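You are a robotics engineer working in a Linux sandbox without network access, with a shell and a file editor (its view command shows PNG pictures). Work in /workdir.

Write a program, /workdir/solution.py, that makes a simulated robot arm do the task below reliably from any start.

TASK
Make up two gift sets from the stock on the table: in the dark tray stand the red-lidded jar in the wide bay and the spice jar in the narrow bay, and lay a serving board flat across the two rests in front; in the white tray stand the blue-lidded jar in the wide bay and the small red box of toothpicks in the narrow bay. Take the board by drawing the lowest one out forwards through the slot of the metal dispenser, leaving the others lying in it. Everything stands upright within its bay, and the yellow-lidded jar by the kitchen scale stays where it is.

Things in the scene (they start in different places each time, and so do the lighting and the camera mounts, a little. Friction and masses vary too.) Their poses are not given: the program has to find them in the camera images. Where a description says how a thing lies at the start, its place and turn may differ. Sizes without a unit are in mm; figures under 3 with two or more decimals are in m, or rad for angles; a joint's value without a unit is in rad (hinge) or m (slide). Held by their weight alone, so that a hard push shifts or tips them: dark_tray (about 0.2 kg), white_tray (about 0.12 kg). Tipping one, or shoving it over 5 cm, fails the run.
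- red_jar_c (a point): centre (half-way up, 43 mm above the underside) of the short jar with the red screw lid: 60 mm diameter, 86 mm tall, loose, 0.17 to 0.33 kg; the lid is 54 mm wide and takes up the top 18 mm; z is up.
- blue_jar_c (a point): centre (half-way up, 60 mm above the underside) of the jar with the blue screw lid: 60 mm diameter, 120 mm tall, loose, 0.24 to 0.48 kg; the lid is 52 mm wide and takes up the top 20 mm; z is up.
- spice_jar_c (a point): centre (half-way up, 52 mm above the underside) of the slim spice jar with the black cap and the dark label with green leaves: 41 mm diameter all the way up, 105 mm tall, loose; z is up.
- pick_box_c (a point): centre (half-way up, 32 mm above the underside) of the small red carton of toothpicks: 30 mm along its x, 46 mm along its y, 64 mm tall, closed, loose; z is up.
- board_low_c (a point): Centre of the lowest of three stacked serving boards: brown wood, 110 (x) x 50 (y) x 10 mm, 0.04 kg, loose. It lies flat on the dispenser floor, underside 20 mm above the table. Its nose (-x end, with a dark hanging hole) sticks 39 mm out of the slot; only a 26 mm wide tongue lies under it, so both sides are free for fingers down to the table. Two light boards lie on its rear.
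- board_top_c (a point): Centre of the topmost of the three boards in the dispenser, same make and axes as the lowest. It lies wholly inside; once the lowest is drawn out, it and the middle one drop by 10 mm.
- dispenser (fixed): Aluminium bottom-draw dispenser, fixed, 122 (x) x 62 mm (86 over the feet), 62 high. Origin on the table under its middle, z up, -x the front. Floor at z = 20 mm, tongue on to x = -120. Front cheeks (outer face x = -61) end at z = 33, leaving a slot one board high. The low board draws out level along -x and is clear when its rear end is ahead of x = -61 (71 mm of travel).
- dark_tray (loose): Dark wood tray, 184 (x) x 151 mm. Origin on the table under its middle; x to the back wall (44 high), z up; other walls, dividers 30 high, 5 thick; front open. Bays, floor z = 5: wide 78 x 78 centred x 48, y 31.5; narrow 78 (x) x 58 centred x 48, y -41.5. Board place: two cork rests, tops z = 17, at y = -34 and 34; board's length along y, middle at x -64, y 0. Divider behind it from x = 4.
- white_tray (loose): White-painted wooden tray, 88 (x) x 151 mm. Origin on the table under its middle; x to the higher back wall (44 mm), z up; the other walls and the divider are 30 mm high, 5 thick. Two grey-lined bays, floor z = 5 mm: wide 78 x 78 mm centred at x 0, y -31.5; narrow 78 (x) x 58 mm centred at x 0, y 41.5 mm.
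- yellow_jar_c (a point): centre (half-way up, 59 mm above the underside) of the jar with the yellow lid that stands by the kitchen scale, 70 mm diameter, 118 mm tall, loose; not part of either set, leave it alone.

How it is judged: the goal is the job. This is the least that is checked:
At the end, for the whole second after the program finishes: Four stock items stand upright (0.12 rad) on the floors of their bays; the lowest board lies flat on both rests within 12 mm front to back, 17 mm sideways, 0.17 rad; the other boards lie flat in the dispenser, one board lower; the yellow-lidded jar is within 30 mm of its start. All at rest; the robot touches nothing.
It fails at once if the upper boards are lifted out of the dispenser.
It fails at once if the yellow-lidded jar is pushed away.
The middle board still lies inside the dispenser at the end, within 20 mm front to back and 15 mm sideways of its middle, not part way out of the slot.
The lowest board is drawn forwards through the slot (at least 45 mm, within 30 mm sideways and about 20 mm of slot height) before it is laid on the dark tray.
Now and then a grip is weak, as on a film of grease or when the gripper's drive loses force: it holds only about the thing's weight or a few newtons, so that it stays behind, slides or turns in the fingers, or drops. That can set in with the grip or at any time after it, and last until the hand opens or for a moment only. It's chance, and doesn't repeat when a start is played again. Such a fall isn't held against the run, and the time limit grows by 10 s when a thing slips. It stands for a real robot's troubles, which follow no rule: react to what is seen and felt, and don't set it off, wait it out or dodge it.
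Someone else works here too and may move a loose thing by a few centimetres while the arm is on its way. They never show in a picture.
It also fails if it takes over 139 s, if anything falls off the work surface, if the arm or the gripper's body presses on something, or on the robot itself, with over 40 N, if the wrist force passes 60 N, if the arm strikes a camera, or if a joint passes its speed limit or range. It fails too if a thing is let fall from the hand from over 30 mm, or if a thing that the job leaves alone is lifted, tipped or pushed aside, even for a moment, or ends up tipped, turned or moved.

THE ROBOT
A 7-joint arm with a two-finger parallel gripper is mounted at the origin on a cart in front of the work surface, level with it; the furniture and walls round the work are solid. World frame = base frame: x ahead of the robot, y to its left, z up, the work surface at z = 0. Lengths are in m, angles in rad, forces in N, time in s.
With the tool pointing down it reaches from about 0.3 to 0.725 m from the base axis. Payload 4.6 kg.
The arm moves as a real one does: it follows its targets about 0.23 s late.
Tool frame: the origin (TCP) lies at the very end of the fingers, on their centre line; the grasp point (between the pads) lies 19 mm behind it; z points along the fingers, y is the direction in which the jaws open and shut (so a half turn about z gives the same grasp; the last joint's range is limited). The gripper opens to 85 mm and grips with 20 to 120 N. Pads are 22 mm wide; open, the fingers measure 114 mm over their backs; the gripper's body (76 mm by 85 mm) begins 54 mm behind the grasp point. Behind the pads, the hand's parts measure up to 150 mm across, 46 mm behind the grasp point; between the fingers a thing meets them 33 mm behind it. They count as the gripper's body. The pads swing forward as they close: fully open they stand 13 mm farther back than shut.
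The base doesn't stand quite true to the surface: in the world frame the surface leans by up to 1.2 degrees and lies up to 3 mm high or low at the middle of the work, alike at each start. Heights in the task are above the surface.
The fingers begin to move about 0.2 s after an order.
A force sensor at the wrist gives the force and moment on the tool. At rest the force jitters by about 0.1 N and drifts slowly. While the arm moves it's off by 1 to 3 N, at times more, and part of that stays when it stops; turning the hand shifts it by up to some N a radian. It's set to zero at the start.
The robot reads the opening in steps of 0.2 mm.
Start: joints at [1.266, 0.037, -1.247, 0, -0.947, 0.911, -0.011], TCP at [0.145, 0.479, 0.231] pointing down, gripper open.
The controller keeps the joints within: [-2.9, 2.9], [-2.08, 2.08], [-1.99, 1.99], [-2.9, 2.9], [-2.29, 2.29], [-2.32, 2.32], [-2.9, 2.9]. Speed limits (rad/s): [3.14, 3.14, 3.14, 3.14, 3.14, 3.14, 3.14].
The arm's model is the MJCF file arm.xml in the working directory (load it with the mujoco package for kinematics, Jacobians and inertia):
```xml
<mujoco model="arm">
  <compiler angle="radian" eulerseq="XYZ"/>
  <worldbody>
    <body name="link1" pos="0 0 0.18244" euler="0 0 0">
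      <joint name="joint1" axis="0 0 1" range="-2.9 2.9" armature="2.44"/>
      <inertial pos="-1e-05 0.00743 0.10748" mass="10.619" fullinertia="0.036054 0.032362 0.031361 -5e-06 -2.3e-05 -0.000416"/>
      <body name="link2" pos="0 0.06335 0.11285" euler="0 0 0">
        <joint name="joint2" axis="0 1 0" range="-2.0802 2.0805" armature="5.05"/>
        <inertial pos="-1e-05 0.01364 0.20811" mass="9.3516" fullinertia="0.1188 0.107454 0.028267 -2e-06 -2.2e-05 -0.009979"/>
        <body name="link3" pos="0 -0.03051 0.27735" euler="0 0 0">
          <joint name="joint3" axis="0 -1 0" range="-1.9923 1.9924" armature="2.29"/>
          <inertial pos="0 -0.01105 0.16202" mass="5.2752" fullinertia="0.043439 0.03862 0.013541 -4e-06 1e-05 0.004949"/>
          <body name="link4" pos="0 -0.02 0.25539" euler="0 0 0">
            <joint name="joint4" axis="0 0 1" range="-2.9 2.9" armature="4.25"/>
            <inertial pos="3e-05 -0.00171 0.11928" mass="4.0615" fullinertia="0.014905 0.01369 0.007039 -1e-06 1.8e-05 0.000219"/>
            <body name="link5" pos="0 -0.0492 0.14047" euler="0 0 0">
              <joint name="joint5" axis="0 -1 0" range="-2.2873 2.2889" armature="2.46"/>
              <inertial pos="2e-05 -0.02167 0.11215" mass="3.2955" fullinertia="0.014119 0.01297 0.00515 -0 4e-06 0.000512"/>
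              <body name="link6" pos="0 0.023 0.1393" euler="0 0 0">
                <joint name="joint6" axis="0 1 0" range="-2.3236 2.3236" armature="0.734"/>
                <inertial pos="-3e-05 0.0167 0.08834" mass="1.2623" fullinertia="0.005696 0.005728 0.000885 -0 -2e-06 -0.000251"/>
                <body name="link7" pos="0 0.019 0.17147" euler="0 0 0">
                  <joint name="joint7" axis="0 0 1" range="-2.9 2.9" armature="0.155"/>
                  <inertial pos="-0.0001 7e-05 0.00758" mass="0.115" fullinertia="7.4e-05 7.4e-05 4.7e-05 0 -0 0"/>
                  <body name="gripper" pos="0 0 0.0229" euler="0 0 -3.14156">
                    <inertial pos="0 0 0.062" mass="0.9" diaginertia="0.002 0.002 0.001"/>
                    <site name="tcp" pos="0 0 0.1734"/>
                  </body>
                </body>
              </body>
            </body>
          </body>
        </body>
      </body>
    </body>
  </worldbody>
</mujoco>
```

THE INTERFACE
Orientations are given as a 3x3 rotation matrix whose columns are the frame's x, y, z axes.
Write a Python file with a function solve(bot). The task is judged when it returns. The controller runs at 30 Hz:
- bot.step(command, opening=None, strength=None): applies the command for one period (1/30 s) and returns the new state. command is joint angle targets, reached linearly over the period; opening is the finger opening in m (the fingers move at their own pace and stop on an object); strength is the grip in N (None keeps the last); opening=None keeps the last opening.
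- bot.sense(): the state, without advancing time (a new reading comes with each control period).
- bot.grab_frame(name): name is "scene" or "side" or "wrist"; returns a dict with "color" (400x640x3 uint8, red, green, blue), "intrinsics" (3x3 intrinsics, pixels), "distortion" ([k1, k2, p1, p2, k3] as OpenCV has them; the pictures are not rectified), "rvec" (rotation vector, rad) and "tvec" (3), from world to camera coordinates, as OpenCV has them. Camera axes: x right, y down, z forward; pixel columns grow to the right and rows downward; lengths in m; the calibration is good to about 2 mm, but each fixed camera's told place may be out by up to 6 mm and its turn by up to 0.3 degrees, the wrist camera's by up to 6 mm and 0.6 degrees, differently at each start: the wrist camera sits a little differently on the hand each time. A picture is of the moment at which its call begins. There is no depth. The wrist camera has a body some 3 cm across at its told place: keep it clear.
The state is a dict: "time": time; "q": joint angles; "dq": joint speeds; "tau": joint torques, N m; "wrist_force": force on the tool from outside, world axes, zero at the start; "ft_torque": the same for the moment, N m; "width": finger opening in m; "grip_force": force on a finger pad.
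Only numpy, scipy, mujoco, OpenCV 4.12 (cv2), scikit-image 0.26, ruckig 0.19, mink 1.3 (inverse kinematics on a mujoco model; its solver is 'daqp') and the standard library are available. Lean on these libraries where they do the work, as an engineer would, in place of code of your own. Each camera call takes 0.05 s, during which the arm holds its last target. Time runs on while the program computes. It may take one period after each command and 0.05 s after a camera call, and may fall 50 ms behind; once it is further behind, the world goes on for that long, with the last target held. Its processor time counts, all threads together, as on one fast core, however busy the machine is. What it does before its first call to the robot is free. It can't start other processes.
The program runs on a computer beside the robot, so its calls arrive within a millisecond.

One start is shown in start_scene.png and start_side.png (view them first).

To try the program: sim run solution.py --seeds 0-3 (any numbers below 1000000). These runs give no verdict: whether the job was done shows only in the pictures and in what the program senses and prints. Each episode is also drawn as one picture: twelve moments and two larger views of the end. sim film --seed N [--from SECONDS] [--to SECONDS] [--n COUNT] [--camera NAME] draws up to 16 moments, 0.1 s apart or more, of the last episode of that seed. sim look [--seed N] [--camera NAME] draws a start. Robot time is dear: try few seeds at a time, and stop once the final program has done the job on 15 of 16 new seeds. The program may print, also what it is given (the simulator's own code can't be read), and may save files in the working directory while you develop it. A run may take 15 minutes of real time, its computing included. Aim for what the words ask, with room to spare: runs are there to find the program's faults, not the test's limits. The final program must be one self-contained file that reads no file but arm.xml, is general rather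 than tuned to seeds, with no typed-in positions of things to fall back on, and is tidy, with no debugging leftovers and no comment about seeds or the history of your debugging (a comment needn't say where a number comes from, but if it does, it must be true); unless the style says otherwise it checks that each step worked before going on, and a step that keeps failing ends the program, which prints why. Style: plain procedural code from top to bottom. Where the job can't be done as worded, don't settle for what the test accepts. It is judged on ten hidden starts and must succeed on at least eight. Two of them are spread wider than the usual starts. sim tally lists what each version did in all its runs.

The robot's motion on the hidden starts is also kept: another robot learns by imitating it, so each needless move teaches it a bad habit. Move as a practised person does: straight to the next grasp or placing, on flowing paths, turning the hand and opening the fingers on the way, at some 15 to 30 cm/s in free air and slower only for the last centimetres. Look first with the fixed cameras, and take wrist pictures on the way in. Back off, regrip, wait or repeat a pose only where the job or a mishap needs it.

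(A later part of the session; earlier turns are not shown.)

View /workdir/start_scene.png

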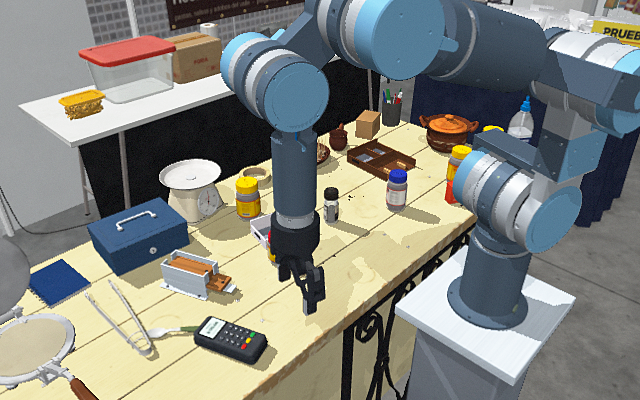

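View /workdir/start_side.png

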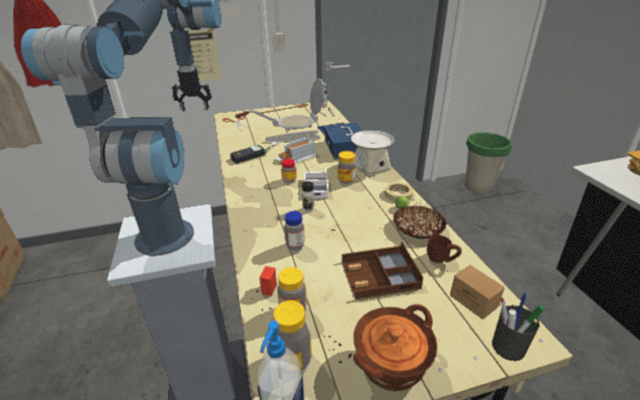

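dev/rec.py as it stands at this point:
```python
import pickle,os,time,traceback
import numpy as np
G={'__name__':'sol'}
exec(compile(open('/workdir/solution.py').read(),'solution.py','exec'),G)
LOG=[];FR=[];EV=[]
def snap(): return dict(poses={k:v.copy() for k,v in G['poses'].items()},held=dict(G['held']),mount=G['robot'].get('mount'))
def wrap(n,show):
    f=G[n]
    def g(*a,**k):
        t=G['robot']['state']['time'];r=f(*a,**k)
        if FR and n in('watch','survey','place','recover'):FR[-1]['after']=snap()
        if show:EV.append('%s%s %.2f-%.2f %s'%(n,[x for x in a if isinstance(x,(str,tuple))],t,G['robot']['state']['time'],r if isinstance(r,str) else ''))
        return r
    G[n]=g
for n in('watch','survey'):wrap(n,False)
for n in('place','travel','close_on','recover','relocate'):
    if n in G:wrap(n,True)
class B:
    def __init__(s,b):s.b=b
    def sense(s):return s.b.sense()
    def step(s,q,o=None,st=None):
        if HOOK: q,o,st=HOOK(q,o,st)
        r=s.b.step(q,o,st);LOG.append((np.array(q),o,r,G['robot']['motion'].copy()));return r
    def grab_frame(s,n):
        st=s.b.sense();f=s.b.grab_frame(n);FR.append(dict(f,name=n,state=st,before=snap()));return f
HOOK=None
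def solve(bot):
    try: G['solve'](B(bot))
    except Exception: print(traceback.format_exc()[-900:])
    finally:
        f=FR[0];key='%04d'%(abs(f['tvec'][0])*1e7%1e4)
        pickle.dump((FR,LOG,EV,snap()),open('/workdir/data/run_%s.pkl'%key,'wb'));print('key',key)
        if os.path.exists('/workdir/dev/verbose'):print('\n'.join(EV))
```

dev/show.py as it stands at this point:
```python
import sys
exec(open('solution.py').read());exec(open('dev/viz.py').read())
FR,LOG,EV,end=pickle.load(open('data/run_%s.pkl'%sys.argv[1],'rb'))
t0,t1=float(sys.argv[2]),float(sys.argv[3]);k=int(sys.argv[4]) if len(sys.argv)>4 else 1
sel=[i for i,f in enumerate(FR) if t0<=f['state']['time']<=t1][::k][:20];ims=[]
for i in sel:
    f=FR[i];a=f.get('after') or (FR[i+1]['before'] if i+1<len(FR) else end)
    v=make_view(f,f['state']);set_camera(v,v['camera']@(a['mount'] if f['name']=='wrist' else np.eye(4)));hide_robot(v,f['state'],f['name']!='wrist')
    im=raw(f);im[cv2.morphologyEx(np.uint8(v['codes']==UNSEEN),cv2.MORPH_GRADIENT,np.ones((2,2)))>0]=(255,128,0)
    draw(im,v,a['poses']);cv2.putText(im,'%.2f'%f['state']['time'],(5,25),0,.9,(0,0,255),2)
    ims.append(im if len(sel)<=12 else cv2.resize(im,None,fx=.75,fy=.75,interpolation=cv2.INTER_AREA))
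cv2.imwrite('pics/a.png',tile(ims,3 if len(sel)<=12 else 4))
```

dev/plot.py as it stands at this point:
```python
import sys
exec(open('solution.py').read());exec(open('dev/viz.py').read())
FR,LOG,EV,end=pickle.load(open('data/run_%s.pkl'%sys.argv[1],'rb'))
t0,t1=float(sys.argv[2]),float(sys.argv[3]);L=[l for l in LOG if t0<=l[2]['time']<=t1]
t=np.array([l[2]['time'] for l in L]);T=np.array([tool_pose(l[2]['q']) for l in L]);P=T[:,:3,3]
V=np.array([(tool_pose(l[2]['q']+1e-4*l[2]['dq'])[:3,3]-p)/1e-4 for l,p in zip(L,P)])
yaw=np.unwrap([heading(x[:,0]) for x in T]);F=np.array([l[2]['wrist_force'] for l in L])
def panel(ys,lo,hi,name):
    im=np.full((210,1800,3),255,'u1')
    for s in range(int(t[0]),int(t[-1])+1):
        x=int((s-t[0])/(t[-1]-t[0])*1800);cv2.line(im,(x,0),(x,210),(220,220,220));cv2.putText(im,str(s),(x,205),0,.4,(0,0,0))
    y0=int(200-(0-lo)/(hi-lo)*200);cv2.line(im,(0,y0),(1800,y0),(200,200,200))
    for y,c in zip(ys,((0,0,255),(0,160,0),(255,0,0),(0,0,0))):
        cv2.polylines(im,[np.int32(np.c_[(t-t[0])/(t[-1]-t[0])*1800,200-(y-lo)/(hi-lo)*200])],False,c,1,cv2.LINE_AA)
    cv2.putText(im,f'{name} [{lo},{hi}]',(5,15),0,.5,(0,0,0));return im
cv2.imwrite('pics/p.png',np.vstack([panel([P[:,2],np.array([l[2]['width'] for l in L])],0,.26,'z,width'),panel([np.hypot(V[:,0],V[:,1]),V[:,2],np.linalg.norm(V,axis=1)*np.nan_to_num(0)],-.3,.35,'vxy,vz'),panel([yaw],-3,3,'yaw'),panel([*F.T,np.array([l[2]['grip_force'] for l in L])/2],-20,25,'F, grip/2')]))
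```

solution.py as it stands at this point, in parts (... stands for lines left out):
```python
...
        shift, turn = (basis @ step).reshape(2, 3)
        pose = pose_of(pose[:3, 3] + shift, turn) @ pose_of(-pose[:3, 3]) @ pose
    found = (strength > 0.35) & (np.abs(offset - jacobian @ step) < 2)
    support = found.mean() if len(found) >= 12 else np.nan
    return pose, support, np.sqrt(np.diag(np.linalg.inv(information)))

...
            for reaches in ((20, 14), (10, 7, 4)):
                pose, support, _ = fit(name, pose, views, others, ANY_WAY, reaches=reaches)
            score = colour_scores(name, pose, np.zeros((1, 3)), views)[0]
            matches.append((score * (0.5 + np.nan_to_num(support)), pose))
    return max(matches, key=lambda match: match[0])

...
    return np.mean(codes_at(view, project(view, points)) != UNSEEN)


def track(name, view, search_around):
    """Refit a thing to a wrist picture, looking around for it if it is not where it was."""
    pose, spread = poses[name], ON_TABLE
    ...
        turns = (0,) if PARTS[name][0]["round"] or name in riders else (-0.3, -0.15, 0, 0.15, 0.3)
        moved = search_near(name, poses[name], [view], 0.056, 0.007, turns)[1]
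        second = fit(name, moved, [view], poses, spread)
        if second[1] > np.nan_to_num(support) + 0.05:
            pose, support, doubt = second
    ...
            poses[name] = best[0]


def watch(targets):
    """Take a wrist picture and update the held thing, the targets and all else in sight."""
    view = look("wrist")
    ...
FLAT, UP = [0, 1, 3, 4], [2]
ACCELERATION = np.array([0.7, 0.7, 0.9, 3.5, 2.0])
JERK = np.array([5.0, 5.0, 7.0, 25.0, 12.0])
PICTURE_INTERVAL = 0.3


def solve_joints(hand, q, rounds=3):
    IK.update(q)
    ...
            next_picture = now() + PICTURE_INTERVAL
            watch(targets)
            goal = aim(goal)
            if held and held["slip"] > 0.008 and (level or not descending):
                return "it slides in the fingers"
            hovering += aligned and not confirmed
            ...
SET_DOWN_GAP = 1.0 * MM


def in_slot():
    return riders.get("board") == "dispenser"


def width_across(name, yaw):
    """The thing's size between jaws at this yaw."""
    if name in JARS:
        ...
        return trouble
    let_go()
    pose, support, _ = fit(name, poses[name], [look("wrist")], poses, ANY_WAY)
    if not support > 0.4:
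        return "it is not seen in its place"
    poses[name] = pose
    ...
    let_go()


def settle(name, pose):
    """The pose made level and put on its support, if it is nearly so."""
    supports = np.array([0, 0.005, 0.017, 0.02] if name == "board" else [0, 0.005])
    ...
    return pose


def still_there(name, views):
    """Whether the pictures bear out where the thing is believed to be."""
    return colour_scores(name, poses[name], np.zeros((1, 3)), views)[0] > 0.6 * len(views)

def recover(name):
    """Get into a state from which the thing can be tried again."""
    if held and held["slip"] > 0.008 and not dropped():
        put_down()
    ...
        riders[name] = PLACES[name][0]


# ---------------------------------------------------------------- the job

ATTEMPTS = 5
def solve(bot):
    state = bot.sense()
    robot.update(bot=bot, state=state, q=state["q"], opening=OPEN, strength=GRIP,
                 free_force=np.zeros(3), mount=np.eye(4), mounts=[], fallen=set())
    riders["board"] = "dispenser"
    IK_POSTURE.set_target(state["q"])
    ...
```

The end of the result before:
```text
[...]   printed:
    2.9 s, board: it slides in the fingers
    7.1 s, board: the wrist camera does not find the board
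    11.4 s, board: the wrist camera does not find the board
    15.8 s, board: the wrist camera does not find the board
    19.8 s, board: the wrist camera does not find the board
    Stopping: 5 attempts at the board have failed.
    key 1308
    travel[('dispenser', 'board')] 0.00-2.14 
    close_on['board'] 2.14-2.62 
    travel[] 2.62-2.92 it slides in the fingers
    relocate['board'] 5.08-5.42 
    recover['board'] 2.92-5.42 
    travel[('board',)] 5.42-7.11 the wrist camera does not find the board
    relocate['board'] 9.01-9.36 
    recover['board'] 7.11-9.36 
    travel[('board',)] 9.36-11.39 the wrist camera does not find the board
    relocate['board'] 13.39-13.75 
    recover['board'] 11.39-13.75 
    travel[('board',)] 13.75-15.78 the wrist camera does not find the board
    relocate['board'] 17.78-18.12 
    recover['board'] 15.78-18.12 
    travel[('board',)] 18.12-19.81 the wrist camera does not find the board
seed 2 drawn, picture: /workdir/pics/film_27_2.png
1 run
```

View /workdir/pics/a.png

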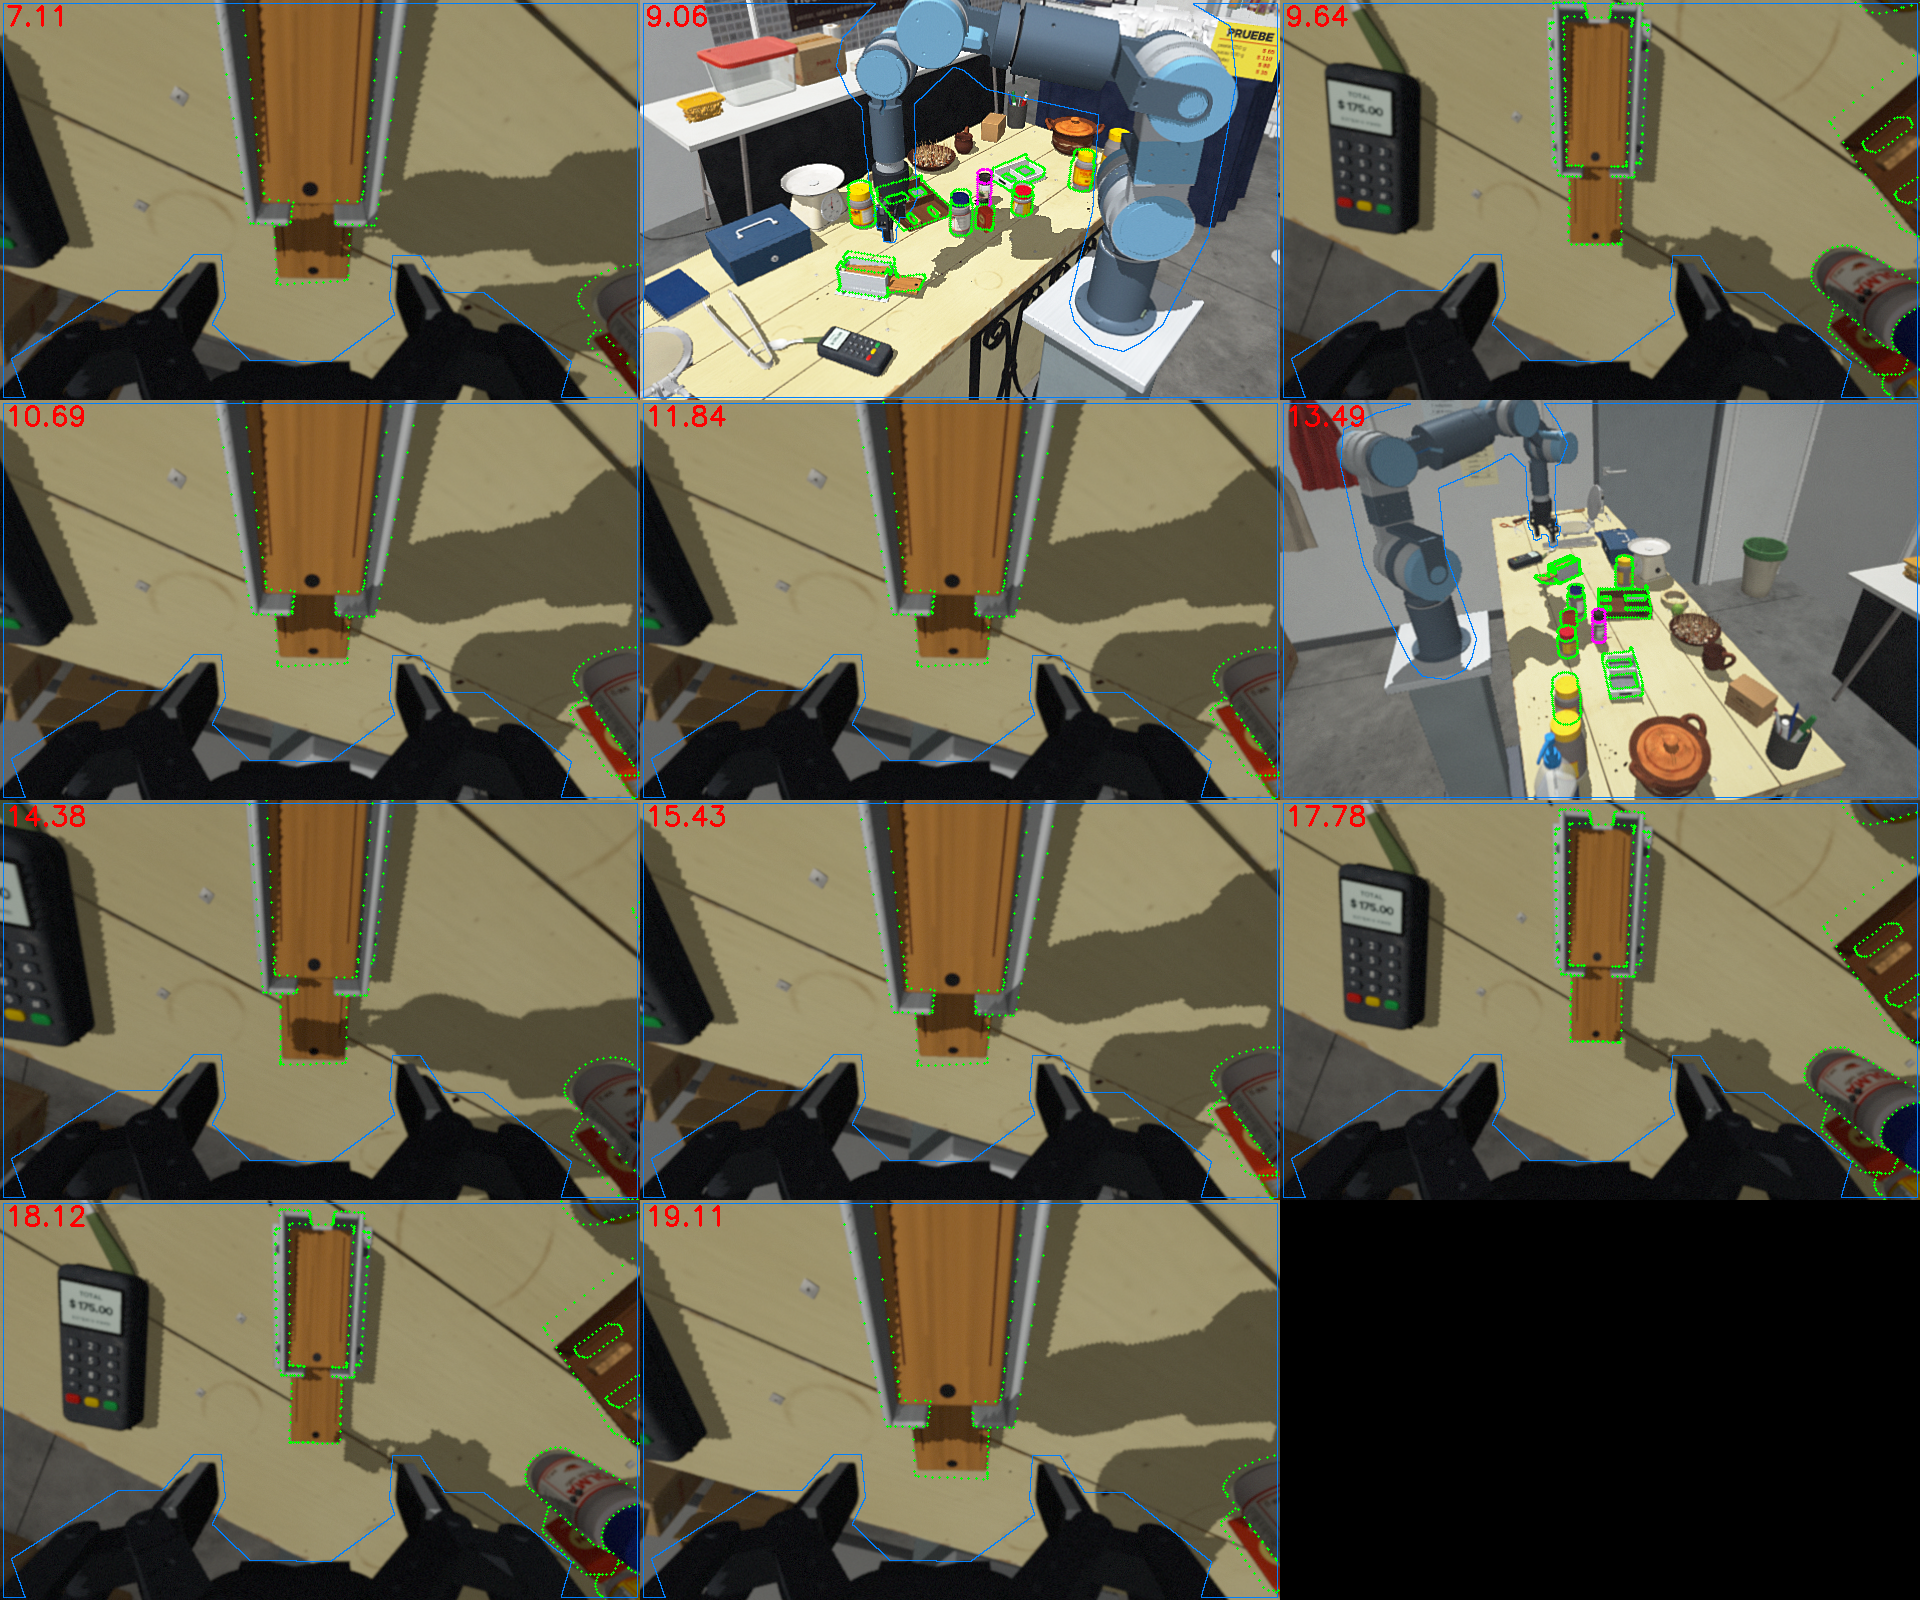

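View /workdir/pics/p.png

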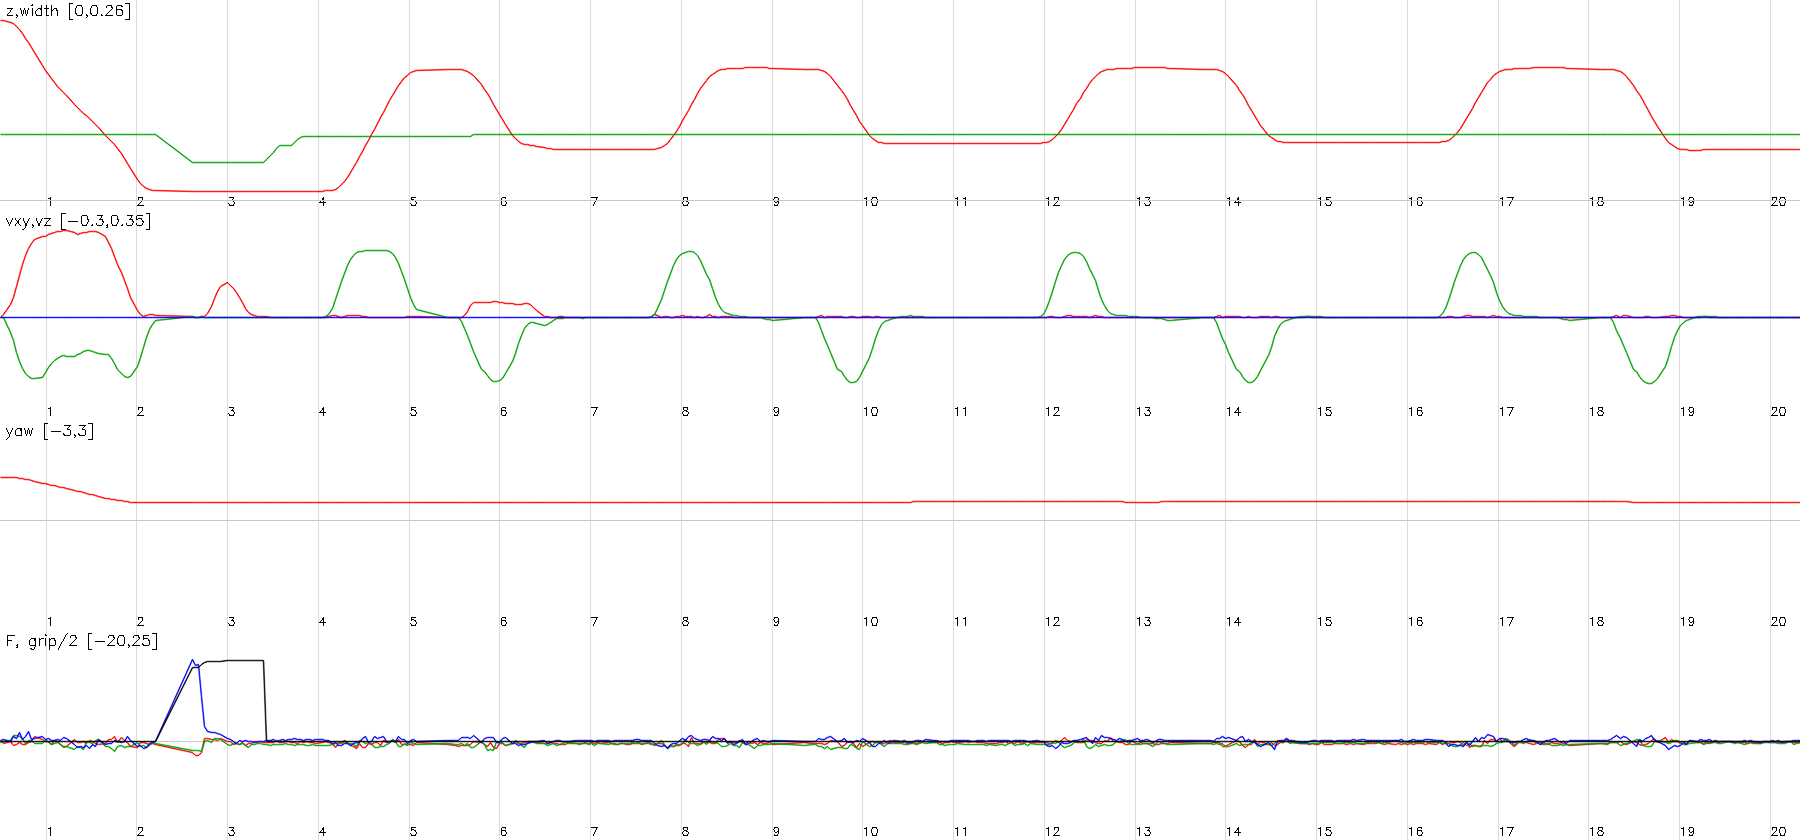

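```bash
cd /workdir; cat > dev/ed.py <<'E'
s=open('/workdir/solution.py').read()
def sub(a,b,new):
    global s
    i=s.index(a);j=s.index(b,i) if b else len(s);s=s[:i]+new+s[j:]
def rep(a,b):
    global s
    assert a in s,a
    s=s.replace(a,b)
def save(): open('/workdir/solution.py','w').write(s)
E
python - <<'E'
exec(open('dev/ed.py').read())
sub("def track(","def watch(",'''def in_slot():
    return riders.get("board") == "dispenser"


def settle(name, pose):
    """The pose squared up and put on its support, or None if the thing rests in no such way."""
    up = np.abs(pose[2, :3]).argmax()
    upright = up == 2
    normal = pose[:3, up] * np.sign(pose[2, up])
    if name in JARS and not upright:
        normal = unit(np.array([0, 0, 1]) - pose[2, 2] * pose[:3, 2])
    if normal[2] < np.cos(0.12):
        return None
    centre = apply(pose, np.array([0, 0, SIZE[name][2] / 2]))
    level = pose_of(centre, np.cross(normal, (0, 0, 1))) @ pose_of(-centre) @ pose
    if upright:
        level = flat_pose(*level[:3, 3], heading(level[:, 0]))
    gaps = np.array([0, 0.005, 0.017] if name == "board" else [0, 0.005]) - underside(name, level)
    gap = gaps[(np.abs(gaps) + (0, 0.002, 0)[:len(gaps)]).argmin()]
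    return pose_of((0, 0, gap)) @ level if abs(gap) < 0.006 else None


def fit_in_slot(view):
    """The board's fit when it can only have slid along the slot, as fit() returns it."""
    dispenser = poses["dispenser"]
    start = dispenser @ BOARD_IN_SLOT
    shifts = np.arange(-0.08, 0.03, 0.004)[:, None] * dispenser[:3, 0]
    guesses = [poses["board"], *(pose_of(shift) @ start for shift in shifts[::3])]
    best = None
    for guess in guesses:
        if best is None or best[1] < 0.85:
            other = fit("board", guess, [view], poses, IN_SLOT, dispenser[:3, :3])
            if best is None or other[1] > best[1]:
                best = other
    return best


def track(name, view, search_around):
    """Refit a thing to a wrist picture, looking around for it if it is not where it was."""
    spread = ANY_WAY if name in robot["leaning"] else ON_TABLE
    if riders.get(name) == "dispenser":
        pose, support, doubt = fit_in_slot(view)
    else:
        pose, support, doubt = fit(name, poses[name], [view], poses, spread)
        if support < 0.75 and search_around:
            turns = (0,) if PARTS[name][0]["round"] else (-0.3, -0.15, 0, 0.15, 0.3)
            moved = search_near(name, poses[name], [view], 0.056, 0.007, turns)[1]
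            second = fit(name, moved, [view], poses, spread)
            if second[1] > support + 0.05:
                pose, support, doubt = second
    if support > GOOD_FIT and doubt[:2].max() < (1.5 * MM if spread is ON_TABLE else 5 * MM):
        set_pose(name, pose)
        seen[name] = (now(), view["tool"][:3, 3])


def track_held(view):
    """Refit the held thing, which can slide between the pads and turn about the jaws' axis."""
    name, tool = held["name"], view["tool"]
    expected = tool @ held["pose"]
    guesses = [poses[name]]
    if name == "board" and in_slot():
        spread = IN_SLOT
    else:
        spread = IN_HAND
        slips = [pose_of((x, 0, z)) for x, z in ((0, 0.012), (0, 0.024), (0.015, 0))]
        slips += [pose_of((0, 0, -0.012), (0, angle, 0)) @ pose_of((0, 0, 0.012))
                  for angle in (-0.6, -0.25, 0.25)]
        guesses += [tool @ slip @ held["pose"] for slip in slips]
    best = fit(name, expected, [view], poses, spread, tool[:3, :3])
    if best[1] < 0.7:
        for guess in guesses:
            other = fit(name, guess, [view], poses, spread, tool[:3, :3])
            if other[1] > best[1] + 0.1:
                best = other
    pose, support, doubt = best
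    shift = np.linalg.norm(apply(pose, SKIN[name]) - apply(expected, SKIN[name]), axis=1).mean()
    if support > 0.5 and shift > 3 * MM + doubt[:3].max():
        held.update(pose=np.linalg.inv(tool) @ pose, slip=held["slip"] + shift)
    poses[name] = tool @ held["pose"]


''')
rep('''def in_slot():
    return riders.get("board") == "dispenser"


def width_across''','def width_across')
rep("ANY_WAY = ","IN_SLOT = np.array([0.02, 0.002, 1e-5, 1e-5, 1e-5, 0.005])\nIN_HAND = np.array([0.01, 0.001, 0.02, 0.01, 0.2, 0.01])\nANY_WAY = ")
rep("else np.nan","else 0.0");rep("np.nan_to_num(support)","support");rep("if not support > 0.4","if support < 0.4")
i=s.rindex("def settle");j=s.index("def still_there");s=s[:i]+s[j:]
sub("def still_there","# ---------------------------------------------------------------- the job",'''def found_at(name, pose):
    settled = settle(name, pose)
    robot["leaning"].discard(name)
    if settled is None:
        robot["leaning"].add(name)
    poses[name] = pose if settled is None else settled


def check_spot(name):
    """Whether one wrist picture shows the thing at rest about where it was last known to be."""
    view = look("wrist")
    if name == "board" and in_slot():
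        pose, support, _ = fit_in_slot(view)
    else:
        pose, support, _ = fit(name, poses[name], [view], poses, ANY_WAY)
        pose = settle(name, pose)
    if pose is None or support < 0.7:
        return False
    poses[name] = pose
    return True


def relocate(name):
    """Find a thing again wherever it has got to, once it has come to rest."""
    others = {other: pose for other, pose in poses.items() if other != name}
    riders.pop(name, None)
    for _ in range(4):
        views = [look(camera) for camera in ("wrist", "scene", "side")]
        for other, view in itertools.product(others, views):
            explain(other, others[other], view)
        pose = find_fallen(name, views, others, poses[name][:2, 3])[1]
        found_at(name, pose)
        view = look("wrist")
        if share_in_sight(name, view) < 0.5:
            return
        again, support, _ = fit(name, pose, [view], others, ANY_WAY)
        if support > 0.5 and np.linalg.norm(again[:3, 3] - pose[:3, 3]) < 0.01:
            found_at(name, again)
            return


def recover(name):
    """Get into a state from which the thing can be tried again."""
    if dropped():
        held.clear()
    elif held and held["slip"] > SLIP:
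        put_down()
    if held:
        rise(robot["motion"][0, 2] + 0.04)
        seen.pop(PLACES[name][0], None)
        survey([look("wrist")])
        return
    robot["opening"] = grasp_opening(name)
    wait(0.8, lambda: robot["state"]["width"] > robot["opening"] - 0.01)
    if not check_spot(name):
        rise(0.17)
        if name not in seen:
            survey([look("wrist")])
        elif not check_spot(name):
            relocate(name)
    if is_in_place(name):
        riders[name] = PLACES[name][0]


''')
rep("fallen=set()","leaning=set()");rep('held["slip"] > 0.008','held["slip"] > SLIP');rep("PICTURE_INTERVAL = 0.3\n","PICTURE_INTERVAL = 0.3\nSLIP = 8 * MM  # a held thing that has shifted by more is put down and gripped afresh\n")
save()
E
sim run dev/rec.py --seeds 2;  python dev/show.py 1308 7 40 3; python dev/plot.py 1308 0 50
```

View /workdir/pics/a.png

View /workdir/pics/p.png

```text
seed 2: stopped at 19.92 s: the force at the wrist passed 60 N (19.92 s, 0.62 s of it while the program computed)
  peaks (forces smoothed over 0.04 s; joint_speed as a share of its limit): {'wrist_N': 62.86, 'joint_speed': 0.4}; upsets: ['red_jar was moved 19 mm at 7.6 s']
  printed:
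    18.9 s, red_jar: it slides in the fingers
    key 1308
    travel[('dispenser', 'board')] 0.00-2.15 
    close_on['board'] 2.15-2.63 
    travel[] 2.63-3.60 
    travel[('dark_tray',)] 3.60-6.10 
    place['board'] 3.60-6.40 
    travel[('spice_jar',)] 6.40-8.08 
    close_on['spice_jar'] 8.08-8.52 
    travel[('dark_tray',)] 8.52-10.28 
    place['spice_jar'] 8.52-10.58 
    travel[('pick_box',)] 10.58-12.58 
    close_on['pick_box'] 12.58-12.98 
    travel[('white_tray',)] 12.98-15.65 
    place['pick_box'] 12.98-15.95 
    travel[('red_jar',)] 15.95-18.15 
    close_on['red_jar'] 18.15-18.58 
    travel[('dark_tray',)] 18.58-18.88 it slides in the fingers
    place['red_jar'] 18.58-18.88 it slides in the fingers
    travel[] 18.88-19.90 
seed 2 drawn, picture: /workdir/pics/film_28_2.png
1 run
```

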